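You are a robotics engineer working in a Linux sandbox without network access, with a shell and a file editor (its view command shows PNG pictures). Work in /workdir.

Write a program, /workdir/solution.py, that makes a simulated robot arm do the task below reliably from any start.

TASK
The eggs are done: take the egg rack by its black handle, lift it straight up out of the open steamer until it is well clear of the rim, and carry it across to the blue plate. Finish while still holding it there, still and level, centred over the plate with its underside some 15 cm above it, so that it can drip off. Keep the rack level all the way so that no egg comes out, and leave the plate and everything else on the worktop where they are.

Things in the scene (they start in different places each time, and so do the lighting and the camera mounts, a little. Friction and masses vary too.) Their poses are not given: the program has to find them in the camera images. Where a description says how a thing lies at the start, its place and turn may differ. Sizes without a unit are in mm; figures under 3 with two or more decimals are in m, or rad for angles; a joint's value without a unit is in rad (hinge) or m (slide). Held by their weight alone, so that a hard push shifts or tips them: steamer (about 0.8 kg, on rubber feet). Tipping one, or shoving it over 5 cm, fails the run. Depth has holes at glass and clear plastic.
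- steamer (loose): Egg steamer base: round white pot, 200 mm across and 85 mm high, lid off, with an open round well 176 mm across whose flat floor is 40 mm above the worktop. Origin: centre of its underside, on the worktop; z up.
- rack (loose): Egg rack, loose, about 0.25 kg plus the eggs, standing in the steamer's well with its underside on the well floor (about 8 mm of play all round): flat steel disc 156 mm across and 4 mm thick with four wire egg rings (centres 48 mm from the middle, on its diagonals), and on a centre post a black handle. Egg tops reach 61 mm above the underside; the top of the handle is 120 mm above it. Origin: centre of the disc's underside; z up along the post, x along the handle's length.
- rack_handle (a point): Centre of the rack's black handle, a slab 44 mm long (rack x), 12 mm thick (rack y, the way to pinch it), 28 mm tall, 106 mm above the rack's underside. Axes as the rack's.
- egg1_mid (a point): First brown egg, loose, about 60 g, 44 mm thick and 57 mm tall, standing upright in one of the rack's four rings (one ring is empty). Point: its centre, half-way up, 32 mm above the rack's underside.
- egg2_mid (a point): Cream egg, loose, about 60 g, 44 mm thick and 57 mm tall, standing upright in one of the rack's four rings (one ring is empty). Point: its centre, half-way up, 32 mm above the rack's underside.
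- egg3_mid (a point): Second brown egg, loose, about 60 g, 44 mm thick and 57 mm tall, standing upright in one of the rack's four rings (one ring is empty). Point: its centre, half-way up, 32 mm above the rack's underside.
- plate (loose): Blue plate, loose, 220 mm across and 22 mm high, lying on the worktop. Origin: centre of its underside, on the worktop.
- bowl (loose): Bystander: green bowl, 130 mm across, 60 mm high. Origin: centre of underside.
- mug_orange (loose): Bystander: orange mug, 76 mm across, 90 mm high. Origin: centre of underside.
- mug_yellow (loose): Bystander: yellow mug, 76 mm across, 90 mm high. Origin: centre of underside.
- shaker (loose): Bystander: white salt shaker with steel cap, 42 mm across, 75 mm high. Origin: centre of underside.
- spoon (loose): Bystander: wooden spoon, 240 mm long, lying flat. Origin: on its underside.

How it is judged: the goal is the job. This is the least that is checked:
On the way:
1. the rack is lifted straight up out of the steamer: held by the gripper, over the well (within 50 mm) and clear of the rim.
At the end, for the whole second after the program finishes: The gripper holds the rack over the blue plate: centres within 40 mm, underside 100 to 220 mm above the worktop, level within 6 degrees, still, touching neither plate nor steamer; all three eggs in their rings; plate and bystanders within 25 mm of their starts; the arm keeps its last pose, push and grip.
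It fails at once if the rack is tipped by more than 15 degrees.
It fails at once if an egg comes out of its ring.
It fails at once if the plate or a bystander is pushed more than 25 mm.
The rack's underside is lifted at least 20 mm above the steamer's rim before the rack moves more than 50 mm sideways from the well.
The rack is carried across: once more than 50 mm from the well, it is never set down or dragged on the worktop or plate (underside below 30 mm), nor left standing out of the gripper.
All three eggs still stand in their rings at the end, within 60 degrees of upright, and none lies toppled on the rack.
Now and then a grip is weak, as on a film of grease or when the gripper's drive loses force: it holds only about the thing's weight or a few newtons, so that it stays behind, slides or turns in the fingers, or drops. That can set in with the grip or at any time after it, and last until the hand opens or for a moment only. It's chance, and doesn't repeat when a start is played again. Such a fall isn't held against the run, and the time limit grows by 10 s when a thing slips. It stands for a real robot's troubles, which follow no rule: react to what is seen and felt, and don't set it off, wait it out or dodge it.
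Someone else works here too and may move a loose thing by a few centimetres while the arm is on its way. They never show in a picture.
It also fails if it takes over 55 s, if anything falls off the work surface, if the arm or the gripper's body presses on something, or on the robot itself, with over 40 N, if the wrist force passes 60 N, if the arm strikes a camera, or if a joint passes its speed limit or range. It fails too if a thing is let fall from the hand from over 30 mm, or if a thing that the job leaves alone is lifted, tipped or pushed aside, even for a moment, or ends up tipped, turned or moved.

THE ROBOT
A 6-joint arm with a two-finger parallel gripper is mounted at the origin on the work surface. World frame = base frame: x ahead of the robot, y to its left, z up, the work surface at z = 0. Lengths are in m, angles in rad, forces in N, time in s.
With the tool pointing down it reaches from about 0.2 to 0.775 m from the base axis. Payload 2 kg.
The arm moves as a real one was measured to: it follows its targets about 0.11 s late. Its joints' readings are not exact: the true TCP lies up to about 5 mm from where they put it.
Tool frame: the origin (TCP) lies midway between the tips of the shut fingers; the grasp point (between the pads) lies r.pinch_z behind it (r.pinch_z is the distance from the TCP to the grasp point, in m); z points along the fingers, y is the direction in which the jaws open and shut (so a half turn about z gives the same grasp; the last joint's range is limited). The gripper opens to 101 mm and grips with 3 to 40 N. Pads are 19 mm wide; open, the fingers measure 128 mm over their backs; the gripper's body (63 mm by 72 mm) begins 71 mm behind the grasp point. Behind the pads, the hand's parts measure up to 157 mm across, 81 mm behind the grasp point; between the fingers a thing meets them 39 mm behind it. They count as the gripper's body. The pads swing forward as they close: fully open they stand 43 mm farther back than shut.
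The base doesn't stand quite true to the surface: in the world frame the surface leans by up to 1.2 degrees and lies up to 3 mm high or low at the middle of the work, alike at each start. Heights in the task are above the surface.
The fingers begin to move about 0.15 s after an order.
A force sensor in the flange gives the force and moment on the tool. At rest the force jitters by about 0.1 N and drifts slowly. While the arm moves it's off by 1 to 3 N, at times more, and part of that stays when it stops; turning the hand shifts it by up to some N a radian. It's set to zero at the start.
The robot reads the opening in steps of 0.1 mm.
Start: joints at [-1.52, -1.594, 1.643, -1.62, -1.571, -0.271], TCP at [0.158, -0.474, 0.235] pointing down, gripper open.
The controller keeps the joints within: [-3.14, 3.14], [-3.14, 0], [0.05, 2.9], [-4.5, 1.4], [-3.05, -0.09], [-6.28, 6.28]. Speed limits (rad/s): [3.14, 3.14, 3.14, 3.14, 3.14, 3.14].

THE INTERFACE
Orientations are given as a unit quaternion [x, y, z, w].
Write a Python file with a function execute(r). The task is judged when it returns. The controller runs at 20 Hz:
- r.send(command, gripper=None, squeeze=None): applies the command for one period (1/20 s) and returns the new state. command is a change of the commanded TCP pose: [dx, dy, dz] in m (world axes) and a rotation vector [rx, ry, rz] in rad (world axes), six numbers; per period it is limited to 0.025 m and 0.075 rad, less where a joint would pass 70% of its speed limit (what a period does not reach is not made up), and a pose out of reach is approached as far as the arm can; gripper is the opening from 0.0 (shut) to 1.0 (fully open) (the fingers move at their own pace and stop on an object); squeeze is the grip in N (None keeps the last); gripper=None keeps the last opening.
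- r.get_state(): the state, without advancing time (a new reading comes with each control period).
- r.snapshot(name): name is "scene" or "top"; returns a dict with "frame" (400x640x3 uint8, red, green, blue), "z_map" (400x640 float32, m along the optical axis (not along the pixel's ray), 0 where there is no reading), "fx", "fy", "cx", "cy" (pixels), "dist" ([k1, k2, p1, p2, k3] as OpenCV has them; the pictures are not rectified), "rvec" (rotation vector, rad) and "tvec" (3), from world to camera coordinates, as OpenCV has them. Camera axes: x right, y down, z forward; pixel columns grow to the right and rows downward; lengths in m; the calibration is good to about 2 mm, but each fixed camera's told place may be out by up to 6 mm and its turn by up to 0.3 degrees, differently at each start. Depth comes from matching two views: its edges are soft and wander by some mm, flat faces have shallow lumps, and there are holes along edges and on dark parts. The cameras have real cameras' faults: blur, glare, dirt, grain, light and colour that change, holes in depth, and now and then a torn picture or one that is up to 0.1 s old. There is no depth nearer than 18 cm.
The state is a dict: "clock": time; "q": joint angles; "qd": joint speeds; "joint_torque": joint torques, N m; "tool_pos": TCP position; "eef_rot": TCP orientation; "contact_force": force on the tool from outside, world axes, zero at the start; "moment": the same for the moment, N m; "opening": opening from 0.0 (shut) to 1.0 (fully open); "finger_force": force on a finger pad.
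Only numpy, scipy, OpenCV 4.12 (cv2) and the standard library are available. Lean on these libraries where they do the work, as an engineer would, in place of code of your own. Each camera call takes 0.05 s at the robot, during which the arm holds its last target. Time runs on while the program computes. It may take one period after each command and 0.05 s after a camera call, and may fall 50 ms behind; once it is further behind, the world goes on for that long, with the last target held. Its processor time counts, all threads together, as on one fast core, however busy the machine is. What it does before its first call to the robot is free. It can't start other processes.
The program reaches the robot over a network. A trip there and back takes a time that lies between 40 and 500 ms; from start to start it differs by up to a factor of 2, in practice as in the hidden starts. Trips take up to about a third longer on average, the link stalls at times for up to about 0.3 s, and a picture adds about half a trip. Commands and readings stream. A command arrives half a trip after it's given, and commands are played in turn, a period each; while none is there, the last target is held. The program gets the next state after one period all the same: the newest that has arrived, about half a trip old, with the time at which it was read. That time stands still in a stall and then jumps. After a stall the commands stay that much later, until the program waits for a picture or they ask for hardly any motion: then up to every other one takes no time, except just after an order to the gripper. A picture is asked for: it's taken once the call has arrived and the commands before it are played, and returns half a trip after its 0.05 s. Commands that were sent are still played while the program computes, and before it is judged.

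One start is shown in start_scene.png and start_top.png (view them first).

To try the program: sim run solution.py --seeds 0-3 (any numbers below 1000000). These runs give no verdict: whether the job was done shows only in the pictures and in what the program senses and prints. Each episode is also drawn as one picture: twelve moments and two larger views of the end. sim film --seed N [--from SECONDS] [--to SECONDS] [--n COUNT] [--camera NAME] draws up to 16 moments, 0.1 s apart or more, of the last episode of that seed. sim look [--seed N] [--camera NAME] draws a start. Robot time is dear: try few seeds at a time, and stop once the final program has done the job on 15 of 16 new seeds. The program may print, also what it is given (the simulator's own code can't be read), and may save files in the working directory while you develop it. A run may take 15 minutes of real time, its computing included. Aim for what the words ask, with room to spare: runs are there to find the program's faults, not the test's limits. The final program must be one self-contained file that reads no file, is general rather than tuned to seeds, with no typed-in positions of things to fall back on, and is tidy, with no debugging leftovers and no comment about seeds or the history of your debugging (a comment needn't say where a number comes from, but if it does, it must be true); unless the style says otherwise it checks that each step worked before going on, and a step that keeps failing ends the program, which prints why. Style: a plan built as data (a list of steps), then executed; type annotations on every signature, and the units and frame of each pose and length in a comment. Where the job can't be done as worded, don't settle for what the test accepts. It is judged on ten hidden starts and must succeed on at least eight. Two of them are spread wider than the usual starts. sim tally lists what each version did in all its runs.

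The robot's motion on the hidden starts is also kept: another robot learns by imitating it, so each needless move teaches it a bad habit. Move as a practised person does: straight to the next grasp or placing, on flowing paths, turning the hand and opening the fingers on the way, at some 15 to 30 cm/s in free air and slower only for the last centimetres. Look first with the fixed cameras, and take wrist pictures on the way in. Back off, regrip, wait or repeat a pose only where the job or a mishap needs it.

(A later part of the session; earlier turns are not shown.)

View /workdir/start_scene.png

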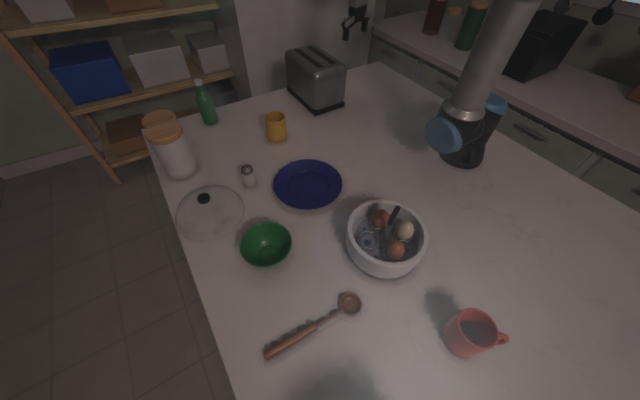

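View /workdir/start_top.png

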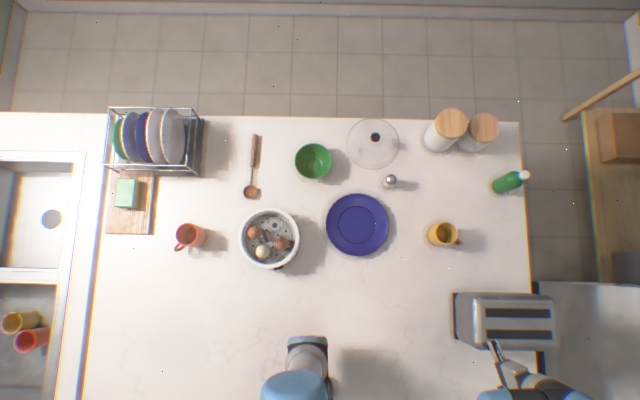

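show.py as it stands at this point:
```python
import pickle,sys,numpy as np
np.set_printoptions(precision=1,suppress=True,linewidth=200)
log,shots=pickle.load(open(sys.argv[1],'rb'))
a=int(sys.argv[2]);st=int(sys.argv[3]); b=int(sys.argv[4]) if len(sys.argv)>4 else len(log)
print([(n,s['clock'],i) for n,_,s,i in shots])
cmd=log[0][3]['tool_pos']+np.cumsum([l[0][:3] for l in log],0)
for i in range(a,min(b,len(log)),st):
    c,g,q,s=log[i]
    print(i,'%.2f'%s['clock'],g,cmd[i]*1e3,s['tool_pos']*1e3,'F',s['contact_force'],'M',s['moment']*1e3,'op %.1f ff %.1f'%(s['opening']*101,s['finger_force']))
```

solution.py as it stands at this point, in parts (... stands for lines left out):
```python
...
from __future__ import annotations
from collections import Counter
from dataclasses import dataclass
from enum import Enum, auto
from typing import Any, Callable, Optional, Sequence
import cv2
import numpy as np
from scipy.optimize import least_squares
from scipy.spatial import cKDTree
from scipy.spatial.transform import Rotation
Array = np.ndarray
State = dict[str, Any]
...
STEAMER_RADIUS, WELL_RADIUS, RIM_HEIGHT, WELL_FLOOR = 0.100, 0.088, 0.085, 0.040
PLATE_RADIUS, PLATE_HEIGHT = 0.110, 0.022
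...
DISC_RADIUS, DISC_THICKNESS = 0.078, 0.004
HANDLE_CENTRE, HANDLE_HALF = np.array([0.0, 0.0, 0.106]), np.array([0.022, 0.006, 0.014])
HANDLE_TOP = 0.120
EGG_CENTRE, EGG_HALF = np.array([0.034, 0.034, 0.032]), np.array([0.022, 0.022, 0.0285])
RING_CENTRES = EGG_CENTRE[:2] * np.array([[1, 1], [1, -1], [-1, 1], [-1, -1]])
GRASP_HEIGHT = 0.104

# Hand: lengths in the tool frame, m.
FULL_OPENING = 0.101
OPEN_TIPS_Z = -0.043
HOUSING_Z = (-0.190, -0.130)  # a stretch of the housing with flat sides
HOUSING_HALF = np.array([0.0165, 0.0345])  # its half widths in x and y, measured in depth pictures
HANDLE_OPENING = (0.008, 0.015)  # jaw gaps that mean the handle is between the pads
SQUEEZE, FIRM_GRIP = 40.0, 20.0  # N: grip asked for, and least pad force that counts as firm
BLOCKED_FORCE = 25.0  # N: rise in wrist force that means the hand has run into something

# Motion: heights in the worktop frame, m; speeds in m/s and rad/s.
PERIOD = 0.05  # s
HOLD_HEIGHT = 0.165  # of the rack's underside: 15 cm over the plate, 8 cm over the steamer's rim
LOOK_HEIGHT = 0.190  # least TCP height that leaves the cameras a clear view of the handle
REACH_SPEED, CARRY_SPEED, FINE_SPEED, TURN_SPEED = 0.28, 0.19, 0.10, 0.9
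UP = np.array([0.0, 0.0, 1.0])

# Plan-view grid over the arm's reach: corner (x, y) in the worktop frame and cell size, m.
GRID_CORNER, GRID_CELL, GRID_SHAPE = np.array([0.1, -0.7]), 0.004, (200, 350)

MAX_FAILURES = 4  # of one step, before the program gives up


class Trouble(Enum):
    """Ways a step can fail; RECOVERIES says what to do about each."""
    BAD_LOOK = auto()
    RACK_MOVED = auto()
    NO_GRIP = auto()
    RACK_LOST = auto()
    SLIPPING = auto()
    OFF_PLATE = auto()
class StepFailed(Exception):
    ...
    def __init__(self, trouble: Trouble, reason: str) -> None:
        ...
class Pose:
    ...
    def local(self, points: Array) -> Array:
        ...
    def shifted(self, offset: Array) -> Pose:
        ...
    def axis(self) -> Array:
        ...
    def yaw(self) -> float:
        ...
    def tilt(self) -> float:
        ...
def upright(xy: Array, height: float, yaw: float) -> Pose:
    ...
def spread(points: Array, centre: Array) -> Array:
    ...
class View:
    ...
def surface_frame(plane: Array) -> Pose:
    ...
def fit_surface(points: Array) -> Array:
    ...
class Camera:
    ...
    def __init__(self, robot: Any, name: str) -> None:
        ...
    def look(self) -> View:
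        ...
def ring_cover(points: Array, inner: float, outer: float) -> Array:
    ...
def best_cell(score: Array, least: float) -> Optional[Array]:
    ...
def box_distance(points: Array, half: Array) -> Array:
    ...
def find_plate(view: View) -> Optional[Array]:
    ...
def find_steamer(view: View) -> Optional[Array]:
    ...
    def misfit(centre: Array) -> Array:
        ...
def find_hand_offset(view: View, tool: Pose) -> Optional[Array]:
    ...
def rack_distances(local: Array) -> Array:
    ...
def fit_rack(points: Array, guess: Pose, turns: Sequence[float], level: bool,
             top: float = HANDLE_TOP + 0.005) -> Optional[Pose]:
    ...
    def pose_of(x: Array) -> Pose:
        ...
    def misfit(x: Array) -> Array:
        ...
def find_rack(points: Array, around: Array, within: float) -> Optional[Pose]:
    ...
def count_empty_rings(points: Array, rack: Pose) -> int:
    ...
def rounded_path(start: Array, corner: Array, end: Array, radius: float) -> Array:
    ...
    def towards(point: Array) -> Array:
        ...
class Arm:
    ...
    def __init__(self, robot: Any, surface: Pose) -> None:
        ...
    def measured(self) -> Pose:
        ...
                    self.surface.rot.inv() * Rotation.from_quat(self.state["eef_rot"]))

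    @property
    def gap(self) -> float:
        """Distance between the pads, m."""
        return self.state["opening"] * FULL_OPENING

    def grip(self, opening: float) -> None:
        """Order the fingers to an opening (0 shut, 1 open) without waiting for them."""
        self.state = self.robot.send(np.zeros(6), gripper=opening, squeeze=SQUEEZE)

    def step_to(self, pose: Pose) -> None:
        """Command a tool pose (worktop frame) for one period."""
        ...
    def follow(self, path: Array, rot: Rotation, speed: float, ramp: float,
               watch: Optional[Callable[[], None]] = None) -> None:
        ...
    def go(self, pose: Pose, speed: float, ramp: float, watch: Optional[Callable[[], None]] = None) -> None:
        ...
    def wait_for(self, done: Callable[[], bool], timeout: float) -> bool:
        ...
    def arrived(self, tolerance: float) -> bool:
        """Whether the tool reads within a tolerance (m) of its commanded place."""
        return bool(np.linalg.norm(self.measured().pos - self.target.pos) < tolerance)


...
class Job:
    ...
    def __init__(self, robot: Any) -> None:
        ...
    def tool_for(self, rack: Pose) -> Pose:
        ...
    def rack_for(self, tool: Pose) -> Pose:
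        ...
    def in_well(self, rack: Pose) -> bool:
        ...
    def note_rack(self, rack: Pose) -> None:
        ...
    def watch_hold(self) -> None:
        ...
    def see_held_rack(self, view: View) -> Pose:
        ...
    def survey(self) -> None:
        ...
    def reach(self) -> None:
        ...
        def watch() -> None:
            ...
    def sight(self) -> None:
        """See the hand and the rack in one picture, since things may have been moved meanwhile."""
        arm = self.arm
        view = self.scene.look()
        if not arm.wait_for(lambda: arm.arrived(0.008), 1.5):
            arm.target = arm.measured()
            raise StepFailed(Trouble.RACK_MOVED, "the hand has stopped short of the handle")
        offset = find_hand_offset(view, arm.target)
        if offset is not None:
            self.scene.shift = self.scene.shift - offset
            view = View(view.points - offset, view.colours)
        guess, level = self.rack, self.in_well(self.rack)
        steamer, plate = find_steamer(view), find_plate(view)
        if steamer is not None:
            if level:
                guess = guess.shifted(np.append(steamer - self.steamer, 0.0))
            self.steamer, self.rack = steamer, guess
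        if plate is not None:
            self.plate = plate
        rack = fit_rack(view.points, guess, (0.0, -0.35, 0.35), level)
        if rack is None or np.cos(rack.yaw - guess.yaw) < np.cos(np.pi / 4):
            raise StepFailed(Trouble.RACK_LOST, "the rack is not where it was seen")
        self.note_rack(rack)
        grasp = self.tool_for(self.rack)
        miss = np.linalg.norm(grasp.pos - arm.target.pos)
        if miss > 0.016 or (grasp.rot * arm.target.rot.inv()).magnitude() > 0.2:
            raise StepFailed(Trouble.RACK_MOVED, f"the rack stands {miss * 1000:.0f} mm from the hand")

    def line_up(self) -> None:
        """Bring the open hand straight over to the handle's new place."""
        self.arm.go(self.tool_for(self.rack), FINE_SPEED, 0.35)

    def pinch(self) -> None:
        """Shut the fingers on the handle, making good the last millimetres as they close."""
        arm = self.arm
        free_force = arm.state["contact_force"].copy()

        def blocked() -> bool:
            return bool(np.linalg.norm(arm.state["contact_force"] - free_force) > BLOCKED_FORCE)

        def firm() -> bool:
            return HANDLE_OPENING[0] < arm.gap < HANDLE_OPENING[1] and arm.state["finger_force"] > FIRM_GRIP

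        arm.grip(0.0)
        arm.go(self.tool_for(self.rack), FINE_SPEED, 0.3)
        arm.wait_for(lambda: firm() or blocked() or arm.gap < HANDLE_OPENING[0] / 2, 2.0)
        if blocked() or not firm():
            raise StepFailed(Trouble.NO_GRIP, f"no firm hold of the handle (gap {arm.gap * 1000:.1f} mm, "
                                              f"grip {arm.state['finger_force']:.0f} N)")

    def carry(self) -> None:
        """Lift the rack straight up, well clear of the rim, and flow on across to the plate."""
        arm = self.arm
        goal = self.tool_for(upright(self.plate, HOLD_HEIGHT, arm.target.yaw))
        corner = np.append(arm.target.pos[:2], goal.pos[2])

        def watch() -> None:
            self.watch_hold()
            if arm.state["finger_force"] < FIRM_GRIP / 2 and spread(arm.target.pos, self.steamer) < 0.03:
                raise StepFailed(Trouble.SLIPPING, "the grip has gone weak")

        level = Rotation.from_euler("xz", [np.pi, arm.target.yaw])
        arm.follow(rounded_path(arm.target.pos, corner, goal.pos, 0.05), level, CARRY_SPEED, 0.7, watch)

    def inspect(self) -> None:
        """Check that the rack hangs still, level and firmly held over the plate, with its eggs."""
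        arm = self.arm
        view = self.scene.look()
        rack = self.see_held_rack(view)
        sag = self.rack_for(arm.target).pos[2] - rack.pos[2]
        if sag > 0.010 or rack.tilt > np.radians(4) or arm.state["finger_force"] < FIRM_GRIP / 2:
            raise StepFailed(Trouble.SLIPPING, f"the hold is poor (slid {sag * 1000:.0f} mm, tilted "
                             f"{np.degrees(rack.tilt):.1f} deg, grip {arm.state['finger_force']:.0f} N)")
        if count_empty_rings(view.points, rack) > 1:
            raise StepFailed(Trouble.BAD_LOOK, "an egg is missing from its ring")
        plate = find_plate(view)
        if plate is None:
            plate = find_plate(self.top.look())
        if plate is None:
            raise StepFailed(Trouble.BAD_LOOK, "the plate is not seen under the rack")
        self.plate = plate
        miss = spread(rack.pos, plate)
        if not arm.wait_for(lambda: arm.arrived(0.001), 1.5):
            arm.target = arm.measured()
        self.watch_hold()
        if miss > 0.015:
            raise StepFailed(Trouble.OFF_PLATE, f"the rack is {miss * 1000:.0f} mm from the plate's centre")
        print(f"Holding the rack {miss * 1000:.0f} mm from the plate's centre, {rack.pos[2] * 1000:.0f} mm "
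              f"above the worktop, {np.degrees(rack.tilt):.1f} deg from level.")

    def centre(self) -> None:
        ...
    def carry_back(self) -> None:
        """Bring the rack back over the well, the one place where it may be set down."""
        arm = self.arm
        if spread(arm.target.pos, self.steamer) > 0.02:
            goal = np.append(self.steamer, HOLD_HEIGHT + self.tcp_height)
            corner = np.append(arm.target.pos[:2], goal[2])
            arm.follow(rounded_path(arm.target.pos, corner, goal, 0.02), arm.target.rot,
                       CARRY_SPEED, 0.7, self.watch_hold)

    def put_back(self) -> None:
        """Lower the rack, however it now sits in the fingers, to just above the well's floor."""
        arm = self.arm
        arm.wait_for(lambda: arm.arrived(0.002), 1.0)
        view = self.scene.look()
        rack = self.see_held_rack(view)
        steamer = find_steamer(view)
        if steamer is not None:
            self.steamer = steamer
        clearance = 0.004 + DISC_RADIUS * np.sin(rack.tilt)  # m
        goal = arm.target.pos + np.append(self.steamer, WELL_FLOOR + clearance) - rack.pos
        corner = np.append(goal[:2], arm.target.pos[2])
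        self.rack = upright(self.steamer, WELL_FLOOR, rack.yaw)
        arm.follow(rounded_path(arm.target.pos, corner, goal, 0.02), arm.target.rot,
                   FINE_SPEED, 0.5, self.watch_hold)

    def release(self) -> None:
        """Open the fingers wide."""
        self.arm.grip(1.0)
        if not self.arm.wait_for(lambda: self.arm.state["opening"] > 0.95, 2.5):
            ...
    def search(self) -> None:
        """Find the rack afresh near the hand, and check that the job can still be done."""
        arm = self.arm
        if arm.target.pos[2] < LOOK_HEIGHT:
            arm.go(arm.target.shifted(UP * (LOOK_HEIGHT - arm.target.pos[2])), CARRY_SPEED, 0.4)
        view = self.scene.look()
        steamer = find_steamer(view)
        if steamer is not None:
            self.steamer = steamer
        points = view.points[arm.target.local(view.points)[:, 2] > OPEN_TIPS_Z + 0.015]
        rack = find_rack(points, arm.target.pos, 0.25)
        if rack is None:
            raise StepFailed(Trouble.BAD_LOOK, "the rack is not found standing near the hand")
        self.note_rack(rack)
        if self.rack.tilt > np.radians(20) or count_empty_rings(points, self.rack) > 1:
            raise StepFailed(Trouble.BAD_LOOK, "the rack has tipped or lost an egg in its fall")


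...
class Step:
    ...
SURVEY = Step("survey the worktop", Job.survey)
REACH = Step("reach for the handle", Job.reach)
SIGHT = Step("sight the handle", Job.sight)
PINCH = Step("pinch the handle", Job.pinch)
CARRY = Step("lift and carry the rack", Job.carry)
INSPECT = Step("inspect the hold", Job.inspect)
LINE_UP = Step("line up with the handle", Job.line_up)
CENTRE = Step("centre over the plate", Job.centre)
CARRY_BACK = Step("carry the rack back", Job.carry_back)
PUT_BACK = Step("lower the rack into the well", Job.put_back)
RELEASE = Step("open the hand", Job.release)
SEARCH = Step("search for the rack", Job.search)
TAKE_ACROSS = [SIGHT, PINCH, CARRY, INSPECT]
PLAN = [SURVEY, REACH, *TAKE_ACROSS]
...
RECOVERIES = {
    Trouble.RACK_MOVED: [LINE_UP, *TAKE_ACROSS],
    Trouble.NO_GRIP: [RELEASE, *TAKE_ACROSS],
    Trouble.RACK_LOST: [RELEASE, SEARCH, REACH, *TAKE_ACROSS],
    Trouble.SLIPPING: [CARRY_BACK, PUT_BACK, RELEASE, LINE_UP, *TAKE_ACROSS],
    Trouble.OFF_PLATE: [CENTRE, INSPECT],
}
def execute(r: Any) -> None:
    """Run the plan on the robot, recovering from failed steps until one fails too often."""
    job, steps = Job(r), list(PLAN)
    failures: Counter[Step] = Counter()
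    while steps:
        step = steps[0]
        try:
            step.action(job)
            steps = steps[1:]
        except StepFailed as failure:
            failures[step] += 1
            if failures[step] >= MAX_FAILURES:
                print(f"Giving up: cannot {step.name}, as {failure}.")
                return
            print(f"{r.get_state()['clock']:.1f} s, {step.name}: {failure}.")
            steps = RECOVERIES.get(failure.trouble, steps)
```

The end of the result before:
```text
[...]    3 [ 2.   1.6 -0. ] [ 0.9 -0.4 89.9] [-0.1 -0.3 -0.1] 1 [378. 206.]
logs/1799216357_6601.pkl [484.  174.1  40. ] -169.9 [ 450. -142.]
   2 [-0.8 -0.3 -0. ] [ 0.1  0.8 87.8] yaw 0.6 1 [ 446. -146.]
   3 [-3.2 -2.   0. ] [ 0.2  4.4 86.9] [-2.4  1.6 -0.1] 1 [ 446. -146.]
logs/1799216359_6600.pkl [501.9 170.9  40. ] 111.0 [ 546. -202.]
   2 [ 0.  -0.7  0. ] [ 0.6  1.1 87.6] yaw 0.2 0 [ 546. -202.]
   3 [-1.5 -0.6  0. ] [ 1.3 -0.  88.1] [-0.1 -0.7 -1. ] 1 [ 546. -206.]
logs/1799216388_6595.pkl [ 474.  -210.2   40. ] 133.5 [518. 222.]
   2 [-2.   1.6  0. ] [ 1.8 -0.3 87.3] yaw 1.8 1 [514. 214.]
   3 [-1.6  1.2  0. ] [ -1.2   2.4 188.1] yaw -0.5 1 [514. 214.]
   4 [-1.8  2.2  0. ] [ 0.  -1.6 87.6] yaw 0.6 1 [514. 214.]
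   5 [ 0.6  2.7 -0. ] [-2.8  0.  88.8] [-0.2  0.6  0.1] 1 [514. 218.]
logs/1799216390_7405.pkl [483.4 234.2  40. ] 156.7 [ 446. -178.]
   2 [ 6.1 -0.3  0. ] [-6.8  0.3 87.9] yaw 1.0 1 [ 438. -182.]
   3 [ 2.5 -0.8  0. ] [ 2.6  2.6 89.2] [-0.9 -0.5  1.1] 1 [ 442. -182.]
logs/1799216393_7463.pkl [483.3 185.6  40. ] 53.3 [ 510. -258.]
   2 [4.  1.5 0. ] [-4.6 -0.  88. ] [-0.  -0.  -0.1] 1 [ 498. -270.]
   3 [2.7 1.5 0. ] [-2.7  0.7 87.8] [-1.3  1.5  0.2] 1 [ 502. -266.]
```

```bash
cd /workdir; mv logs/* old/; cat > inj.py <<'E'

MODE='@M@'
_Base=_Rec
class _Rec(_Base):
    held=None; done=False; n=0
    def snapshot(s,n):
        x=_Base.snapshot(s,n)
        if MODE=='moved' and len(s.shots)<=2:
            x=dict(x); x['tvec']=x['tvec']-Rotation.from_rotvec(x['rvec']).apply([0.025,-0.03,0])
        return x
    def send(s,c,gripper=None,squeeze=None):
        st=s.r.get_state()
        if s.held is None and st['finger_force']>20: s.held=st['tool_pos'].copy()
        if s.held is not None and not s.done:
            d=np.linalg.norm((st['tool_pos']-s.held)[:2]); h=st['tool_pos'][2]-s.held[2]
            if MODE=='weaklift' and h>0.005: gripper,squeeze,s.done=0.0,3.0,True
            if MODE=='weakcarry' and d>0.1: gripper,squeeze,s.done=0.0,4.0,True
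            if MODE.startswith('drop') and (d>0.17 if MODE=='drop' else h>0.05):
                s.n+=1; gripper=0.2 if s.n<5 else 0.0; s.done=s.n>=5
        return _Base.send(s,c,gripper,squeeze)
if MODE=='moved':
    _c=Job.carry
    def _carry(j): j.plate=j.plate+[0.03,0.02]; _c(j)
    object.__setattr__(CARRY,'action',_carry)
E
for m in moved:10 weaklift:11 weakcarry:12 drop:3 droplift:13; do (cat solution.py rec.py; sed "s/@M@/${m%:*}/" inj.py) > inj_${m%:*}.py; echo == $m; sim run inj_${m%:*}.py --seeds ${m#*:}; done
```

```text
== moved:10
seed 10: ran (10.76 s, 0.26 s of it while the program computed)
  peaks (forces smoothed over 0.04 s; joint_speed as a share of its limit): {'wrist_N': 5.19, 'joint_speed': 0.18}
  printed:
    3.2 s, sight the handle: the rack stands 39 mm from the hand.
    8.4 s, inspect the hold: the rack is 37 mm from the plate's centre.
    Holding the rack 2 mm from the plate's centre, 165 mm above the worktop, 0.4 deg from level.
    log logs/1799216503_12272.pkl
seed 10 drawn, picture: /workdir/pics/film_17_10.png
1 run
== weaklift:11
seed 11: ran (14.43 s, 0.26 s of it while the program computed)
  peaks (forces smoothed over 0.04 s; joint_speed as a share of its limit): {'wrist_N': 6.15, 'joint_speed': 0.27}
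  printed:
    5.9 s, lift and carry the rack: the grip has gone weak.
    Holding the rack 5 mm from the plate's centre, 164 mm above the worktop, 1.3 deg from level.
    log logs/1799216567_13277.pkl
seed 11 drawn, picture: /workdir/pics/film_18_11.png
1 run
== weakcarry:12
seed 12: ran (21.95 s, 0.25 s of it while the program computed)
  peaks (forces smoothed over 0.04 s; joint_speed as a share of its limit): {'wrist_N': 5.3, 'joint_speed': 0.2}
  printed:
    8.3 s, inspect the hold: the hold is poor (slid 1 mm, tilted 0.3 deg, grip 5 N).
    Holding the rack 6 mm from the plate's centre, 161 mm above the worktop, 0.2 deg from level.
    log logs/1799216634_14283.pkl
seed 12 drawn, picture: /workdir/pics/film_19_12.png
1 run
== drop:3
seed 3: ran (10.32 s, 0.49 s of it while the program computed)
  peaks (forces smoothed over 0.04 s; joint_speed as a share of its limit): {'wrist_N': 6.11, 'joint_speed': 0.2}
  printed:
    7.0 s, lift and carry the rack: the rack has slipped out of the fingers.
    8.3 s, search for the rack: the rack is not found standing near the hand.
    8.5 s, search for the rack: the rack is not found standing near the hand.
    8.8 s, search for the rack: the rack is not found standing near the hand.
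    Giving up: cannot search for the rack, as the rack is not found standing near the hand.
    log logs/1799216673_15346.pkl
seed 3 drawn, picture: /workdir/pics/film_20_3.png
1 run
== droplift:13
seed 13: ran (10.16 s, 0.71 s of it while the program computed)
  peaks (forces smoothed over 0.04 s; joint_speed as a share of its limit): {'wrist_N': 4.86, 'joint_speed': 0.27}
  printed:
    6.5 s, lift and carry the rack: the grip has gone weak.
    6.8 s, carry the rack back: the rack has slipped out of the fingers.
    8.1 s, search for the rack: the rack has tipped or lost an egg in its fall.
    8.3 s, search for the rack: the rack has tipped or lost an egg in its fall.
    8.6 s, search for the rack: the rack has tipped or lost an egg in its fall.
    Giving up: cannot search for the rack, as the rack has tipped or lost an egg in its fall.
    log logs/1799216723_16308.pkl
seed 13 drawn, picture: /workdir/pics/film_21_13.png
1 run
```

View /workdir/pics/film_20_3.png

View /workdir/pics/film_21_13.png

View /workdir/pics/film_19_12.png

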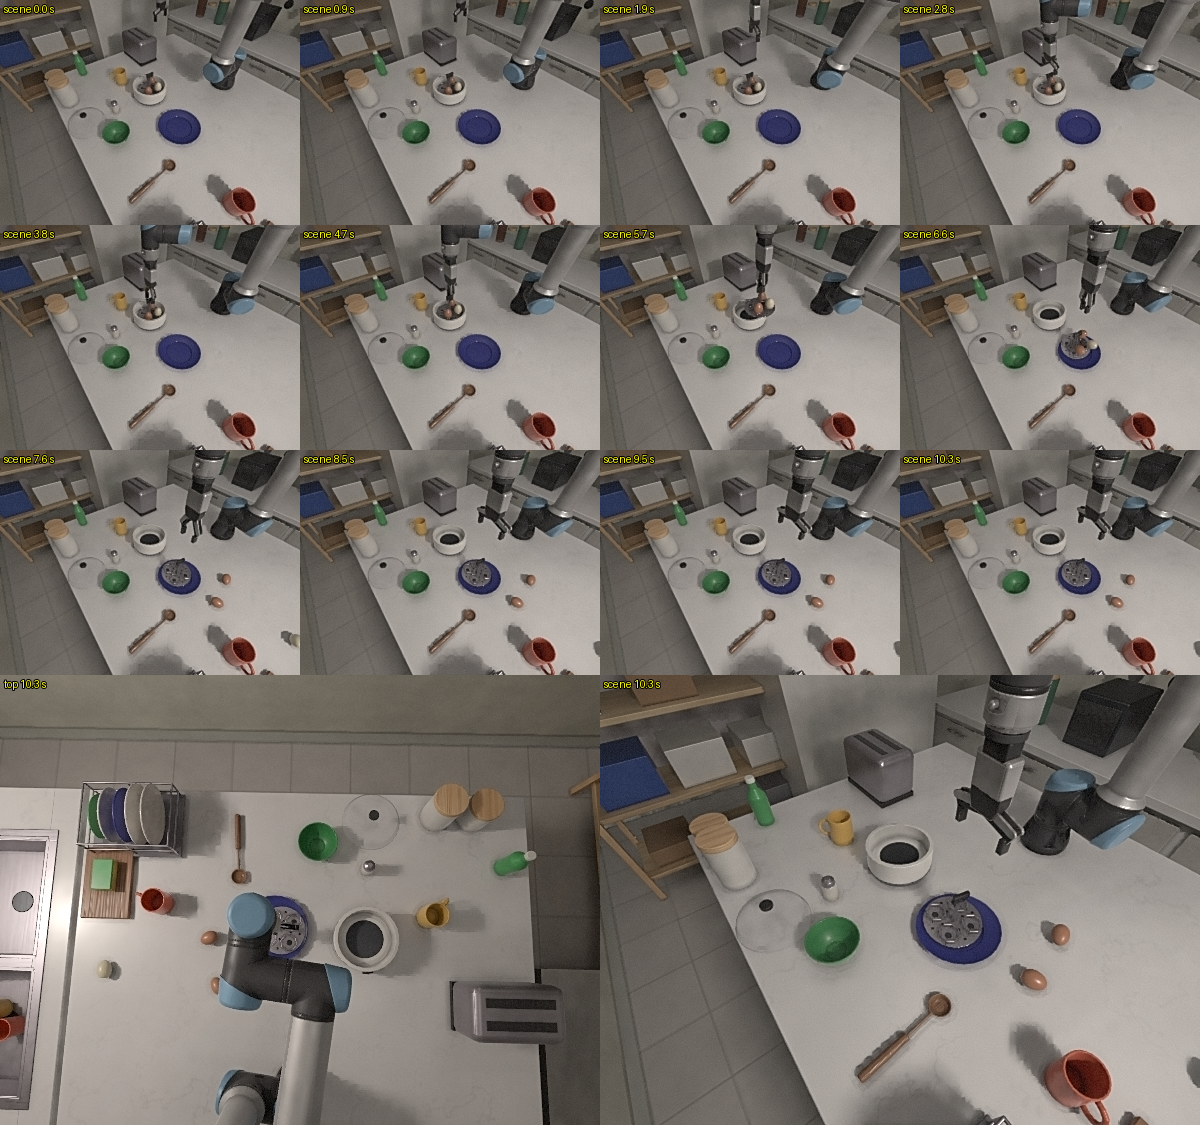

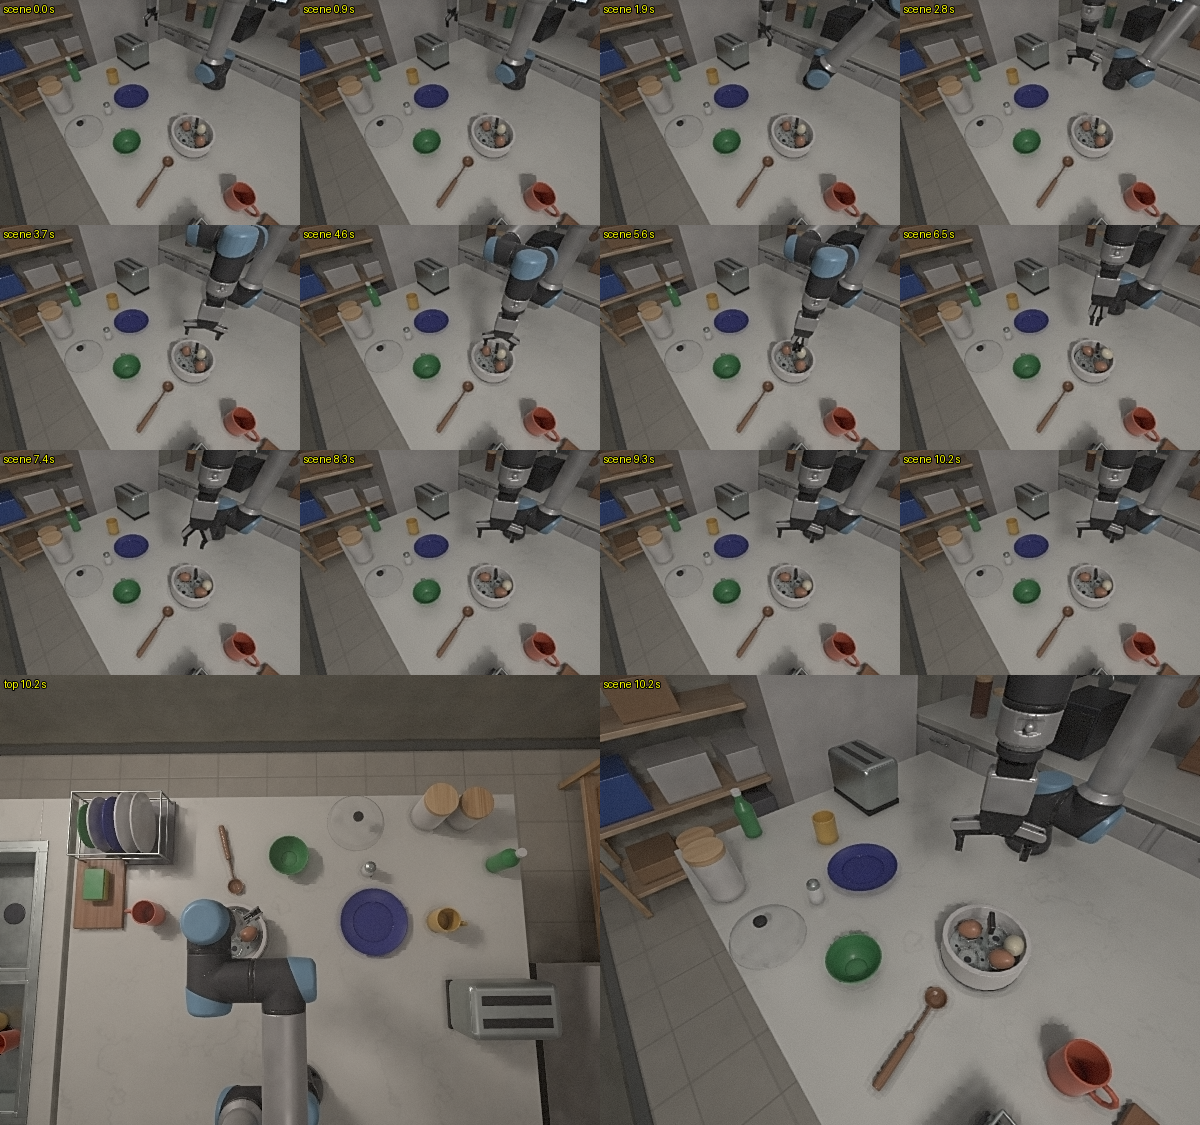

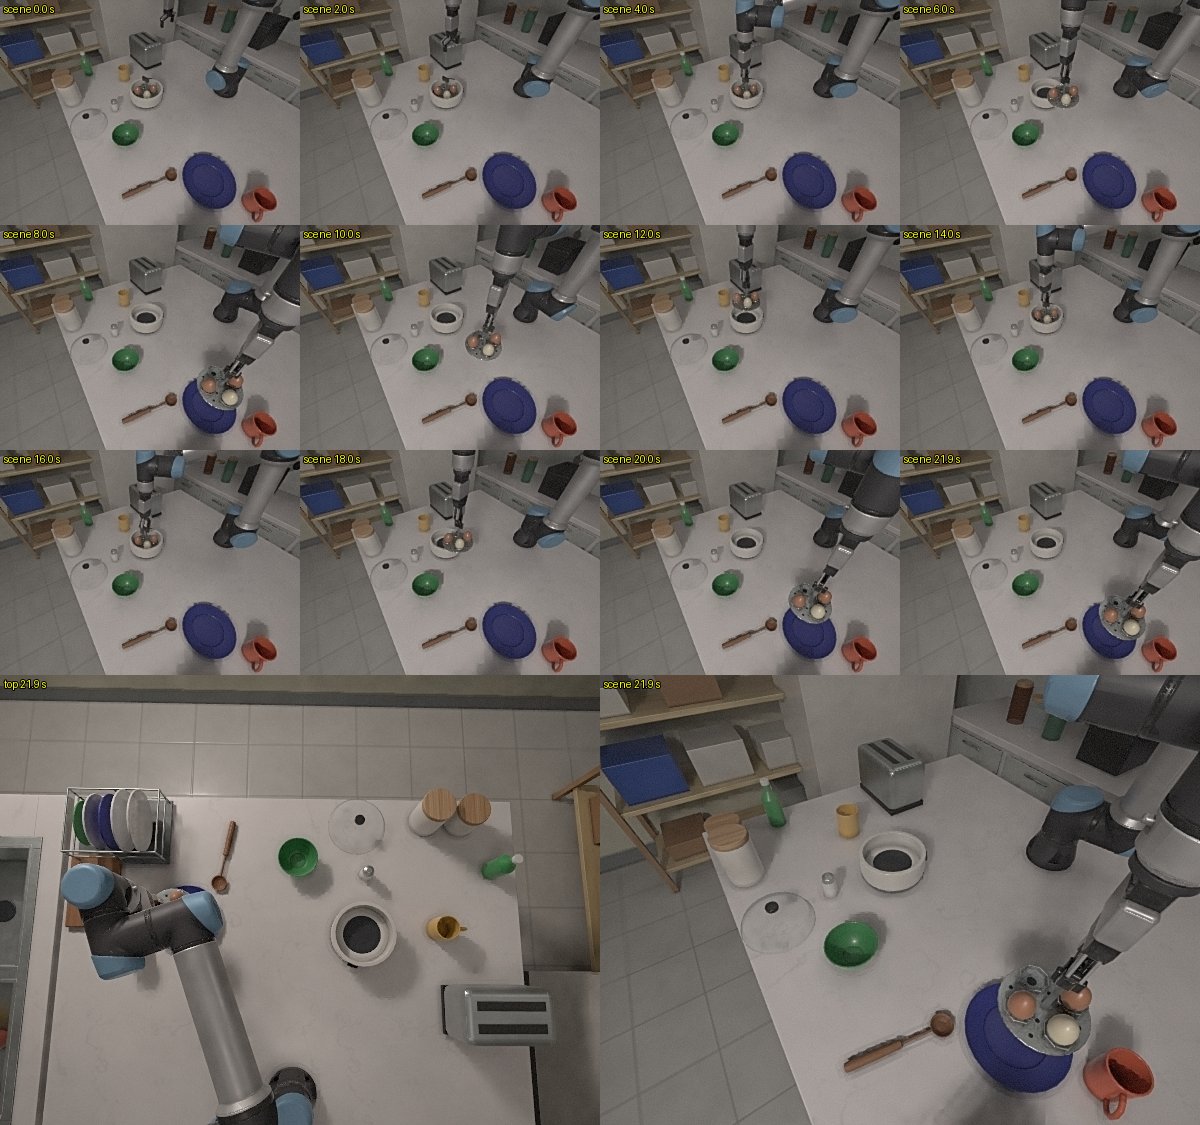

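```bash
cd /workdir; python3 - <<'E'
import pickle,glob,numpy as np
for f in sorted(glob.glob('old/*.pkl')):
    log,_=pickle.load(open(f,'rb')); a=np.array([l[3]['finger_force'] for l in log[-45:]]); print(f,a.min().round(1),a.max().round(1))
s=open('solution.py').read()
def rep(a,b):
    global s
    assert s.count(a)==1,a
    s=s.replace(a,b)
rep("40.0, 20.0  # N","40.0, 27.0  # N")
rep("0.28, 0.19, 0.10, 0.9","0.28, 0.19, 0.10, 0.8")
rep("MAX_FAILURES = 4  # of one step, before the program gives up","MAX_FAILURES = 3  # of one step in one way, before the program gives up")
rep('''        """Whether the tool reads within a tolerance (m) of its commanded place."""
        return bool(np.linalg.norm(self.measured().pos - self.target.pos) < tolerance)
''','''        """Whether the tool reads within a tolerance (m) of its commanded place, and turned as commanded."""
        tool = self.measured()
        return bool(np.linalg.norm(tool.pos - self.target.pos) < tolerance
                    and (tool.rot * self.target.rot.inv()).magnitude() < 0.03)
''')
rep('''    def grip(self, opening''','''    @property
    def grips_firmly(self) -> bool:
        """Whether the pads press about as hard as they were asked to."""
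        return self.state["finger_force"] > FIRM_GRIP

    def grip(self, opening''')
rep('''        self.arm.go(self.tool_for(self.rack), FINE_SPEED, 0.35)
''','''        arm = self.arm
        arm.go(self.tool_for(self.rack), FINE_SPEED, 0.35)
        arm.wait_for(lambda: arm.arrived(0.002), 1.0)
''')
rep('''HANDLE_OPENING[1] and arm.state["finger_force"] > FIRM_GRIP''','''HANDLE_OPENING[1] and arm.grips_firmly''')
rep('''        goal = self.tool_for(upright(self.plate, HOLD_HEIGHT, arm.target.yaw))
        corner = np.append(arm.target.pos[:2], goal.pos[2])

        def watch() -> None:
            self.watch_hold()
            if arm.state["finger_force"] < FIRM_GRIP / 2 and spread(arm.target.pos, self.steamer) < 0.03:
                raise StepFailed(Trouble.SLIPPING, "the grip has gone weak")

        level = Rotation.from_euler("xz", [np.pi, arm.target.yaw])
        arm.follow(rounded_path(arm.target.pos, corner, goal.pos, 0.05), level, CARRY_SPEED, 0.7, watch)
''','''        goal = np.append(self.plate, HOLD_HEIGHT + self.tcp_height)
        corner = np.append(arm.target.pos[:2], goal[2])
        weak_readings = 0

        def watch() -> None:
            nonlocal weak_readings
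            self.watch_hold()
            weak_readings = 0 if arm.grips_firmly else weak_readings + 1
            # Over the well, setting down is quick and safe; farther on, only a lasting weakness warrants it.
            if weak_readings >= (2 if spread(arm.target.pos, self.steamer) < 0.03 else 10):
                raise StepFailed(Trouble.SLIPPING, f"the grip has sunk to {arm.state['finger_force']:.0f} N")

        level = Rotation.from_euler("xz", [np.pi, arm.target.yaw])
        arm.follow(rounded_path(arm.target.pos, corner, goal, 0.05), level, CARRY_SPEED, 0.7, watch)
''')
rep('''np.radians(4) or arm.state["finger_force"] < FIRM_GRIP / 2:''','''np.radians(4.5) or not arm.grips_firmly:''')
rep('''        if spread(arm.target.pos, self.steamer) > 0.02:
            goal''','''        if spread(arm.target.pos, self.steamer) > 0.02:
            goal''')
rep('''        clearance = 0.004 + DISC_RADIUS * np.sin(rack.tilt)  # m
        goal = arm.target.pos + np.append(self.steamer, WELL_FLOOR + clearance) - rack.pos
        corner = np.append(goal[:2], arm.target.pos[2])
        self.rack = upright(self.steamer, WELL_FLOOR, rack.yaw)
        arm.follow(rounded_path(arm.target.pos, corner, goal, 0.02), arm.target.rot,
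                   FINE_SPEED, 0.5, self.watch_hold)
''','''        self.rack = upright(self.steamer, WELL_FLOOR, rack.yaw)
        clearance = 0.004 + DISC_RADIUS * np.sin(rack.tilt)  # m
        goal = arm.target.pos + self.rack.pos + UP * clearance - rack.pos
        if goal[2] < arm.target.pos[2]:
            corner = np.append(goal[:2], arm.target.pos[2])
            arm.follow(rounded_path(arm.target.pos, corner, goal, 0.02), arm.target.rot,
                       FINE_SPEED, 0.5, self.watch_hold)
''')
rep('"the rack is not found standing near the hand"','"no rack with eggs is found standing near the hand"')
rep("Counter[Step] = Counter()","Counter[tuple[Step, Trouble]] = Counter()")
rep('''            failures[step] += 1
            if failures[step] >=''','''            failures[step, failure.trouble] += 1
            if failures[step, failure.trouble] >=''')
open('solution.py','w').write(s)
E
cat >> inj.py <<'E'
if MODE=='setdown':
    _c=Job.carry; _first=[1]
    def _carry(j):
        _c(j)
        if _first:
            _first.clear(); a=j.arm; t=a.target
            a.go(Pose(t.pos+[0.02,0.03,-0.138],Rotation.from_euler('z',.4)*t.rot),.1,.5); a.grip(.5); a.wait_for(lambda:False,.8); a.go(t,.2,.5)
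            raise StepFailed(Trouble.RACK_LOST,'test')
    object.__setattr__(CARRY,'action',_carry)
if MODE=='early':
    _s=_Rec.send
    def _send(s,c,gripper=None,squeeze=None):
        if not s.done and s.r.get_state()['finger_force']>27: gripper,squeeze,s.done=0.0,3.0,True
        return _s(s,c,gripper,squeeze)
    _Rec.send=_send
E
for m in setdown:14 early:15 weakcarry:16; do (cat solution.py rec.py; sed "s/@M@/${m%:*}/" inj.py) > inj_${m%:*}.py; echo == $m; sim run inj_${m%:*}.py --seeds ${m#*:}; done
```

```text
old/1799215899_2226.pkl 34.6 34.6
old/1799215902_2231.pkl 34.4 34.5
old/1799215902_2233.pkl 34.8 34.8
old/1799215905_2234.pkl 34.5 34.5
old/1799216355_6597.pkl 34.7 34.7
old/1799216357_6601.pkl 34.7 34.8
old/1799216359_6600.pkl 34.7 34.8
old/1799216388_6595.pkl 34.6 34.6
old/1799216390_7405.pkl 34.7 34.7
old/1799216393_7463.pkl 34.7 34.7
== setdown:14
seed 14: ran (23.98 s, 0.52 s of it while the program computed)
  peaks (forces smoothed over 0.04 s; joint_speed as a share of its limit): {'wrist_N': 5.51, 'joint_speed': 0.28}
  printed:
    12.3 s, lift and carry the rack: test.
    16.6 s, lift and carry the rack: the grip has sunk to 4 N.
    16.9 s, carry the rack back: the rack has slipped out of the fingers.
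    Holding the rack 3 mm from the plate's centre, 163 mm above the worktop, 0.7 deg from level.
    log logs/1799216930_17441.pkl
seed 14 drawn, picture: /workdir/pics/film_22_14.png
1 run
== early:15
seed 15: ran (12.48 s, 0.42 s of it while the program computed)
  peaks (forces smoothed over 0.04 s; joint_speed as a share of its limit): {'wrist_N': 5.36, 'joint_speed': 0.19}
  printed:
    4.8 s, lift and carry the rack: the grip has sunk to 4 N.
    Holding the rack 2 mm from the plate's centre, 166 mm above the worktop, 0.7 deg from level.
    log logs/1799216976_18671.pkl
seed 15 drawn, picture: /workdir/pics/film_23_15.png
1 run
== weakcarry:16
seed 16: ran (18.1 s, 0.36 s of it while the program computed)
  peaks (forces smoothed over 0.04 s; joint_speed as a share of its limit): {'wrist_N': 4.95, 'joint_speed': 0.28}
  printed:
    7.5 s, lift and carry the rack: the grip has sunk to 6 N.
    Holding the rack 2 mm from the plate's centre, 165 mm above the worktop, 1.2 deg from level.
    log logs/1799217048_19676.pkl
seed 16 drawn, picture: /workdir/pics/film_24_16.png
1 run
```

View /workdir/pics/film_22_14.png

```bash
cd /workdir; python3 show.py logs/*17441.pkl 280 1 335
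```

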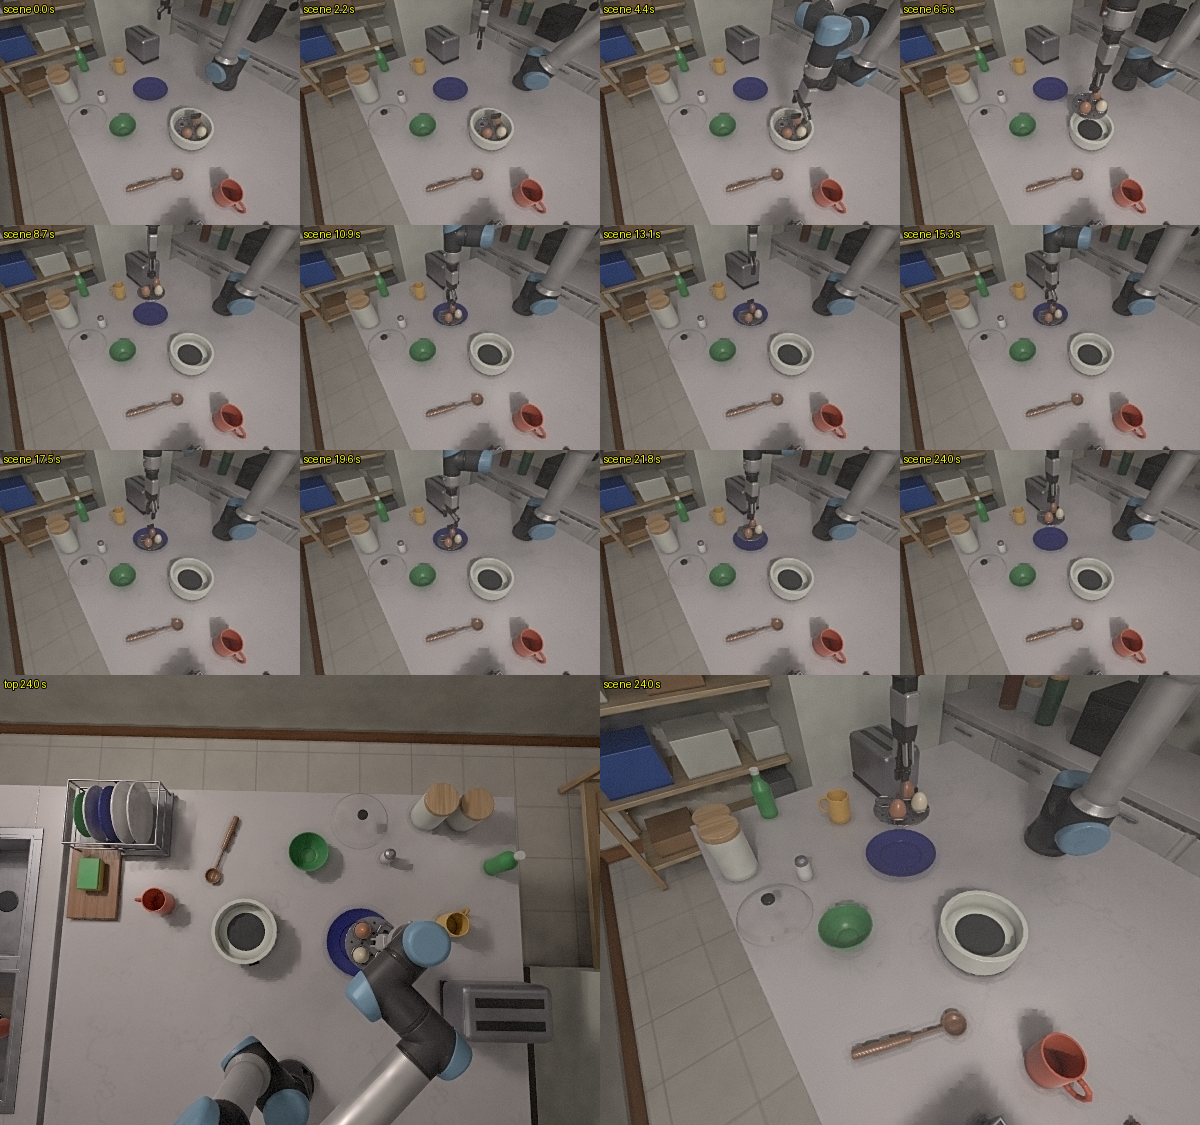

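```text
[('top', 0.1333, 0), ('scene', 0.3167, 0), ('scene', 4.1083, 69), ('scene', 13.1667, 245), ('scene', 14.6833, 270), ('scene', 18.5833, 343), ('scene', 19.85, 363), ('scene', 22.6417, 414)]
280 15.30 None [ 450.7 -205.3   93. ] [ 450.7 -205.4   93. ] F [ 1.1  0.2 -0.1] M [-132.   107.4  -14.7] op 69.4 ff 0.0
281 15.35 None [ 450.7 -205.3   93. ] [ 450.7 -205.4   93. ] F [ 0.8 -0.2 -0.2] M [-127.7  106.6  -18.4] op 61.6 ff 0.0
282 15.40 None [ 450.7 -205.3   93. ] [ 450.7 -205.3   93. ] F [ 0.9  0.  -0.1] M [-131.   102.5  -13.8] op 53.1 ff 0.0
283 15.45 None [ 450.7 -205.3   93. ] [ 450.7 -205.3   93. ] F [ 0.9 -0.  -0.2] M [-127.2  107.5  -16. ] op 44.2 ff 0.0
284 15.50 None [ 450.7 -205.3   93. ] [ 450.7 -205.3   93. ] F [ 1.3 -0.1 -0.2] M [-133.8   94.5  -25. ] op 36.7 ff 0.0
285 15.55 None [ 450.7 -205.3   93. ] [ 450.7 -205.3   93. ] F [ 1.1 -0.3 -0.2] M [-146.   101.8  -15.8] op 30.2 ff 0.0
286 15.60 None [ 450.7 -205.3   93. ] [ 450.7 -205.3   93. ] F [ 1.  -0.2 -0.1] M [-134.9  105.6  -19.1] op 23.8 ff 0.0
287 15.65 None [ 450.7 -205.3   93. ] [ 450.7 -205.3   93. ] F [ 0.9  0.1 -0.1] M [-142.3  109.8  -15.4] op 17.6 ff 0.0
288 15.70 None [ 450.7 -205.3   93. ] [ 450.8 -205.2   93.1] F [-0.3 -2.5  6.3] M [-559.7  373.4   85.4] op 11.5 ff 16.5
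289 15.75 None [ 450.7 -205.3   93. ] [ 450.8 -205.5   93.2] F [-0.  -1.1  2.9] M [-172.   327.9   -7.7] op 11.1 ff 34.7
290 15.80 None [ 450.7 -205.3   93.1] [ 450.8 -205.5   93.2] F [ 0.3 -1.1  3.2] M [-156.8  287.    -5. ] op 11.1 ff 34.7
291 15.85 None [ 450.7 -205.3   93.3] [ 450.8 -205.5   93.2] F [ 0.2 -0.8  3.1] M [-141.   273.7   -8.4] op 11.1 ff 34.7
292 15.90 None [ 450.7 -205.4   94. ] [ 450.8 -205.5   93.2] F [ 0.1 -1.1  2.5] M [-296.1  253.    26.5] op 11.1 ff 34.8
293 15.95 None [ 450.7 -205.4   95.4] [ 450.7 -205.4   93.2] F [ 0.5 -0.7  0.2] M [-200.6  169.9   -2.5] op 11.8 ff 6.9
294 16.00 None [ 450.7 -205.4   97.6] [ 450.6 -205.4   93.2] F [ 0.1 -0.3 -1. ] M [-189.7  174.    -4.6] op 11.9 ff 4.6
295 16.05 None [ 450.6 -205.5  101.1] [ 450.6 -205.3   93.6] F [ 0.4 -0.4 -0.7] M [-225.   119.4  -19.6] op 11.9 ff 4.3
296 16.10 None [ 450.6 -205.6  105.7] [ 450.6 -205.4   94.5] F [ 1.1 -0.7 -1.4] M [-240.7  130.1  -27.3] op 11.9 ff 4.1
297 16.15 None [ 450.5 -205.7  111.5] [ 450.5 -205.4   96.1] F [ 0.5 -0.3 -1.1] M [-267.5  124.8   -8.6] op 11.9 ff 3.9
298 16.20 None [ 450.5 -205.8  118.5] [ 450.5 -205.4   98.7] F [ 0.8  0.  -1.7] M [-297.6  126.2  -14.2] op 11.9 ff 3.5
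299 16.25 None [ 450.4 -205.9  126.4] [ 450.4 -205.5  102.3] F [-0.2 -0.7 -1.2] M [-329.8  123.5  -25.1] op 11.9 ff 3.7
300 16.30 None [ 450.3 -206.1  134.9] [ 450.4 -205.6  107.1] F [ 1.1  0.4 -2.6] M [-391.8  122.7  -32.9] op 11.9 ff 3.7
301 16.35 None [ 450.2 -206.3  143.9] [ 450.4 -205.8  113.1] F [ 1.6 -0.3 -2. ] M [-478.9  119.9  -33.4] op 11.8 ff 3.7
302 16.40 None [ 450.2 -206.4  153.1] [ 450.4 -205.9  120.1] F [ 0.7 -1.2 -2.3] M [-538.   132.6  -36.7] op 11.7 ff 3.7
303 16.45 None [ 450.1 -206.6  160.9] [ 450.3 -206.1  128. ] F [ 1.6 -0.4 -0.7] M [-87.7  83.  -23.7] op 7.0 ff 0.0
304 16.50 None [ 450.  -206.7  166.8] [ 450.3 -206.2  136.5] F [ 0.3 -0.4 -1.4] M [-103.7   59.    -4.8] op 0.4 ff 0.0
305 16.55 None [ 450.  -206.7  170.6] [ 450.3 -206.4  145.3] F [ 1.8  2.4 -0.7] M [-94.6  54.  -28.5] op 0.0 ff 0.0
306 16.60 None [ 450.  -206.8  172.5] [ 450.4 -206.5  153.7] F [ 0.7  2.3 -0.3] M [-71.2  49.3 -14.1] op -0.0 ff 0.0
307 16.65 None [ 450.  -206.8  173.1] [ 450.4 -206.7  160.9] F [ 2.2  1.9 -0.7] M [-104.4   54.5  -27.9] op -0.0 ff 0.0
308 16.70 None [ 450.  -206.8  173.1] [ 450.3 -206.8  166.3] F [1.5 0.3 0.1] M [-88.9  63.4 -11.7] op -0.0 ff 0.0
309 16.75 None [ 450.  -206.8  173.2] [ 450.3 -206.9  169.9] F [0.4 0.5 1. ] M [-78.   56.9 -17.4] op -0.0 ff 0.0
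310 16.80 None [ 450.  -206.8  173.2] [ 450.2 -206.9  171.8] F [-0.2  0.7  0.1] M [-82.4  44.8   4.6] op -0.0 ff 0.0
311 16.85 None [ 450.  -206.8  173.2] [ 450.1 -206.9  172.7] F [ 0.4 -0.4  0.1] M [-90.2  45.1 -11.2] op -0.0 ff 0.0
312 16.90 None [ 450.  -206.8  173.2] [ 450.1 -206.9  173. ] F [ 1.  -0.9  0.2] M [-78.2  55.1 -16.5] op -0.0 ff 0.0
313 16.95 None [ 450.  -206.8  173.2] [ 450.  -206.8  173.1] F [ 1.1 -0.4 -0.2] M [-81.9  65.2 -19.5] op -0.0 ff 0.0
314 17.00 1.0 [ 450.  -206.8  173.2] [ 450.  -206.8  173.2] F [ 1.2 -0.4 -0.2] M [-91.   69.8 -20.9] op -0.0 ff 0.0
315 17.05 None [ 450.  -206.8  173.2] [ 450.  -206.8  173.2] F [ 1.2 -0.1 -0.4] M [-88.4  69.3 -24. ] op -0.0 ff 0.0
316 17.10 None [ 450.  -206.8  173.2] [ 450.  -206.8  173.2] F [ 1.1  0.  -0.1] M [-83.9  64.7 -20.7] op -0.0 ff 0.0
317 17.15 None [ 450.  -206.8  173.2] [ 450.  -206.8  173.2] F [ 1.2 -0.1 -0.4] M [-90.   64.4 -22.8] op -0.0 ff 0.0
318 17.20 None [ 450.  -206.8  173.2] [ 450.  -206.8  173.2] F [ 1.2 -0.  -0.3] M [-80.9  61.5 -22.9] op 0.5 ff 0.0
319 17.25 None [ 450.  -206.8  173.2] [ 450.  -206.8  173.2] F [ 1.  -0.1 -0.3] M [-82.9  59.7 -22.4] op 6.1 ff 0.0
320 17.30 None [ 450.  -206.8  173.2] [ 450.  -206.8  173.2] F [ 1.1 -0.  -0.5] M [-67.8  61.  -19.7] op 12.5 ff 0.0
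321 17.35 None [ 450.  -206.8  173.2] [ 450.  -206.8  173.2] F [ 1.1  0.1 -0.3] M [-74.3  65.7 -30.2] op 18.8 ff 0.0
322 17.40 None [ 450.  -206.8  173.2] [ 450.  -206.8  173.2] F [ 1.1  0.  -0.3] M [-67.7  65.  -28.2] op 25.1 ff 0.0
323 17.45 None [ 450.  -206.8  173.2] [ 450.  -206.8  173.2] F [ 1.5 -0.2 -0.1] M [-64.5  72.5 -26.5] op 31.5 ff 0.0
324 17.50 None [ 450.  -206.8  173.2] [ 450.  -206.8  173.2] F [ 1.   0.  -0.1] M [-81.7  73.8 -35.5] op 37.9 ff 0.0
325 17.55 None [ 450.  -206.8  173.2] [ 450.  -206.8  173.2] F [ 1.1  0.  -0.1] M [-77.3  66.5 -19.6] op 44.2 ff 0.0
326 17.60 None [ 450.  -206.8  173.2] [ 450.  -206.8  173.2] F [ 1.   0.  -0.1] M [-80.   77.1 -16.5] op 50.6 ff 0.0
327 17.65 None [ 450.  -206.8  173.2] [ 450.  -206.8  173.2] F [ 1.  -0.1 -0.1] M [-78.9  75.9 -12. ] op 57.0 ff 0.0
328 17.70 None [ 450.  -206.8  173.2] [ 450.  -206.8  173.2] F [ 0.9 -0.  -0. ] M [-77.8  71.4 -24.9] op 63.4 ff 0.0
329 17.75 None [ 450.  -206.8  173.2] [ 450.  -206.8  173.2] F [0.9 0.2 0. ] M [-71.1  78.9 -11.7] op 69.7 ff 0.0
330 17.80 None [ 450.  -206.8  173.2] [ 450.  -206.8  173.2] F [ 1.  -0.1  0.3] M [-79.2  74.5 -22.2] op 76.1 ff 0.0
331 17.85 None [ 450.  -206.8  173.2] [ 450.  -206.8  173.2] F [1. 0. 0.] M [-76.7  69.9 -15.3] op 82.2 ff 0.0
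332 17.90 None [ 450.  -206.8  173.2] [ 450.  -206.8  173.2] F [ 1.   0.1 -0.3] M [-78.7  70.1 -16.9] op 88.0 ff 0.0
333 17.95 None [ 450.  -206.8  173.2] [ 450.  -206.8  173.2] F [ 0.9 -0.1 -0.3] M [-74.6  69.5 -27. ] op 92.8 ff 0.0
334 18.00 None [ 450.  -206.8  173.2] [ 450.  -206.8  173.2] F [ 1.2 -0.2 -0.2] M [-82.6  66.6  -5.6] op 96.9 ff 0.0
```

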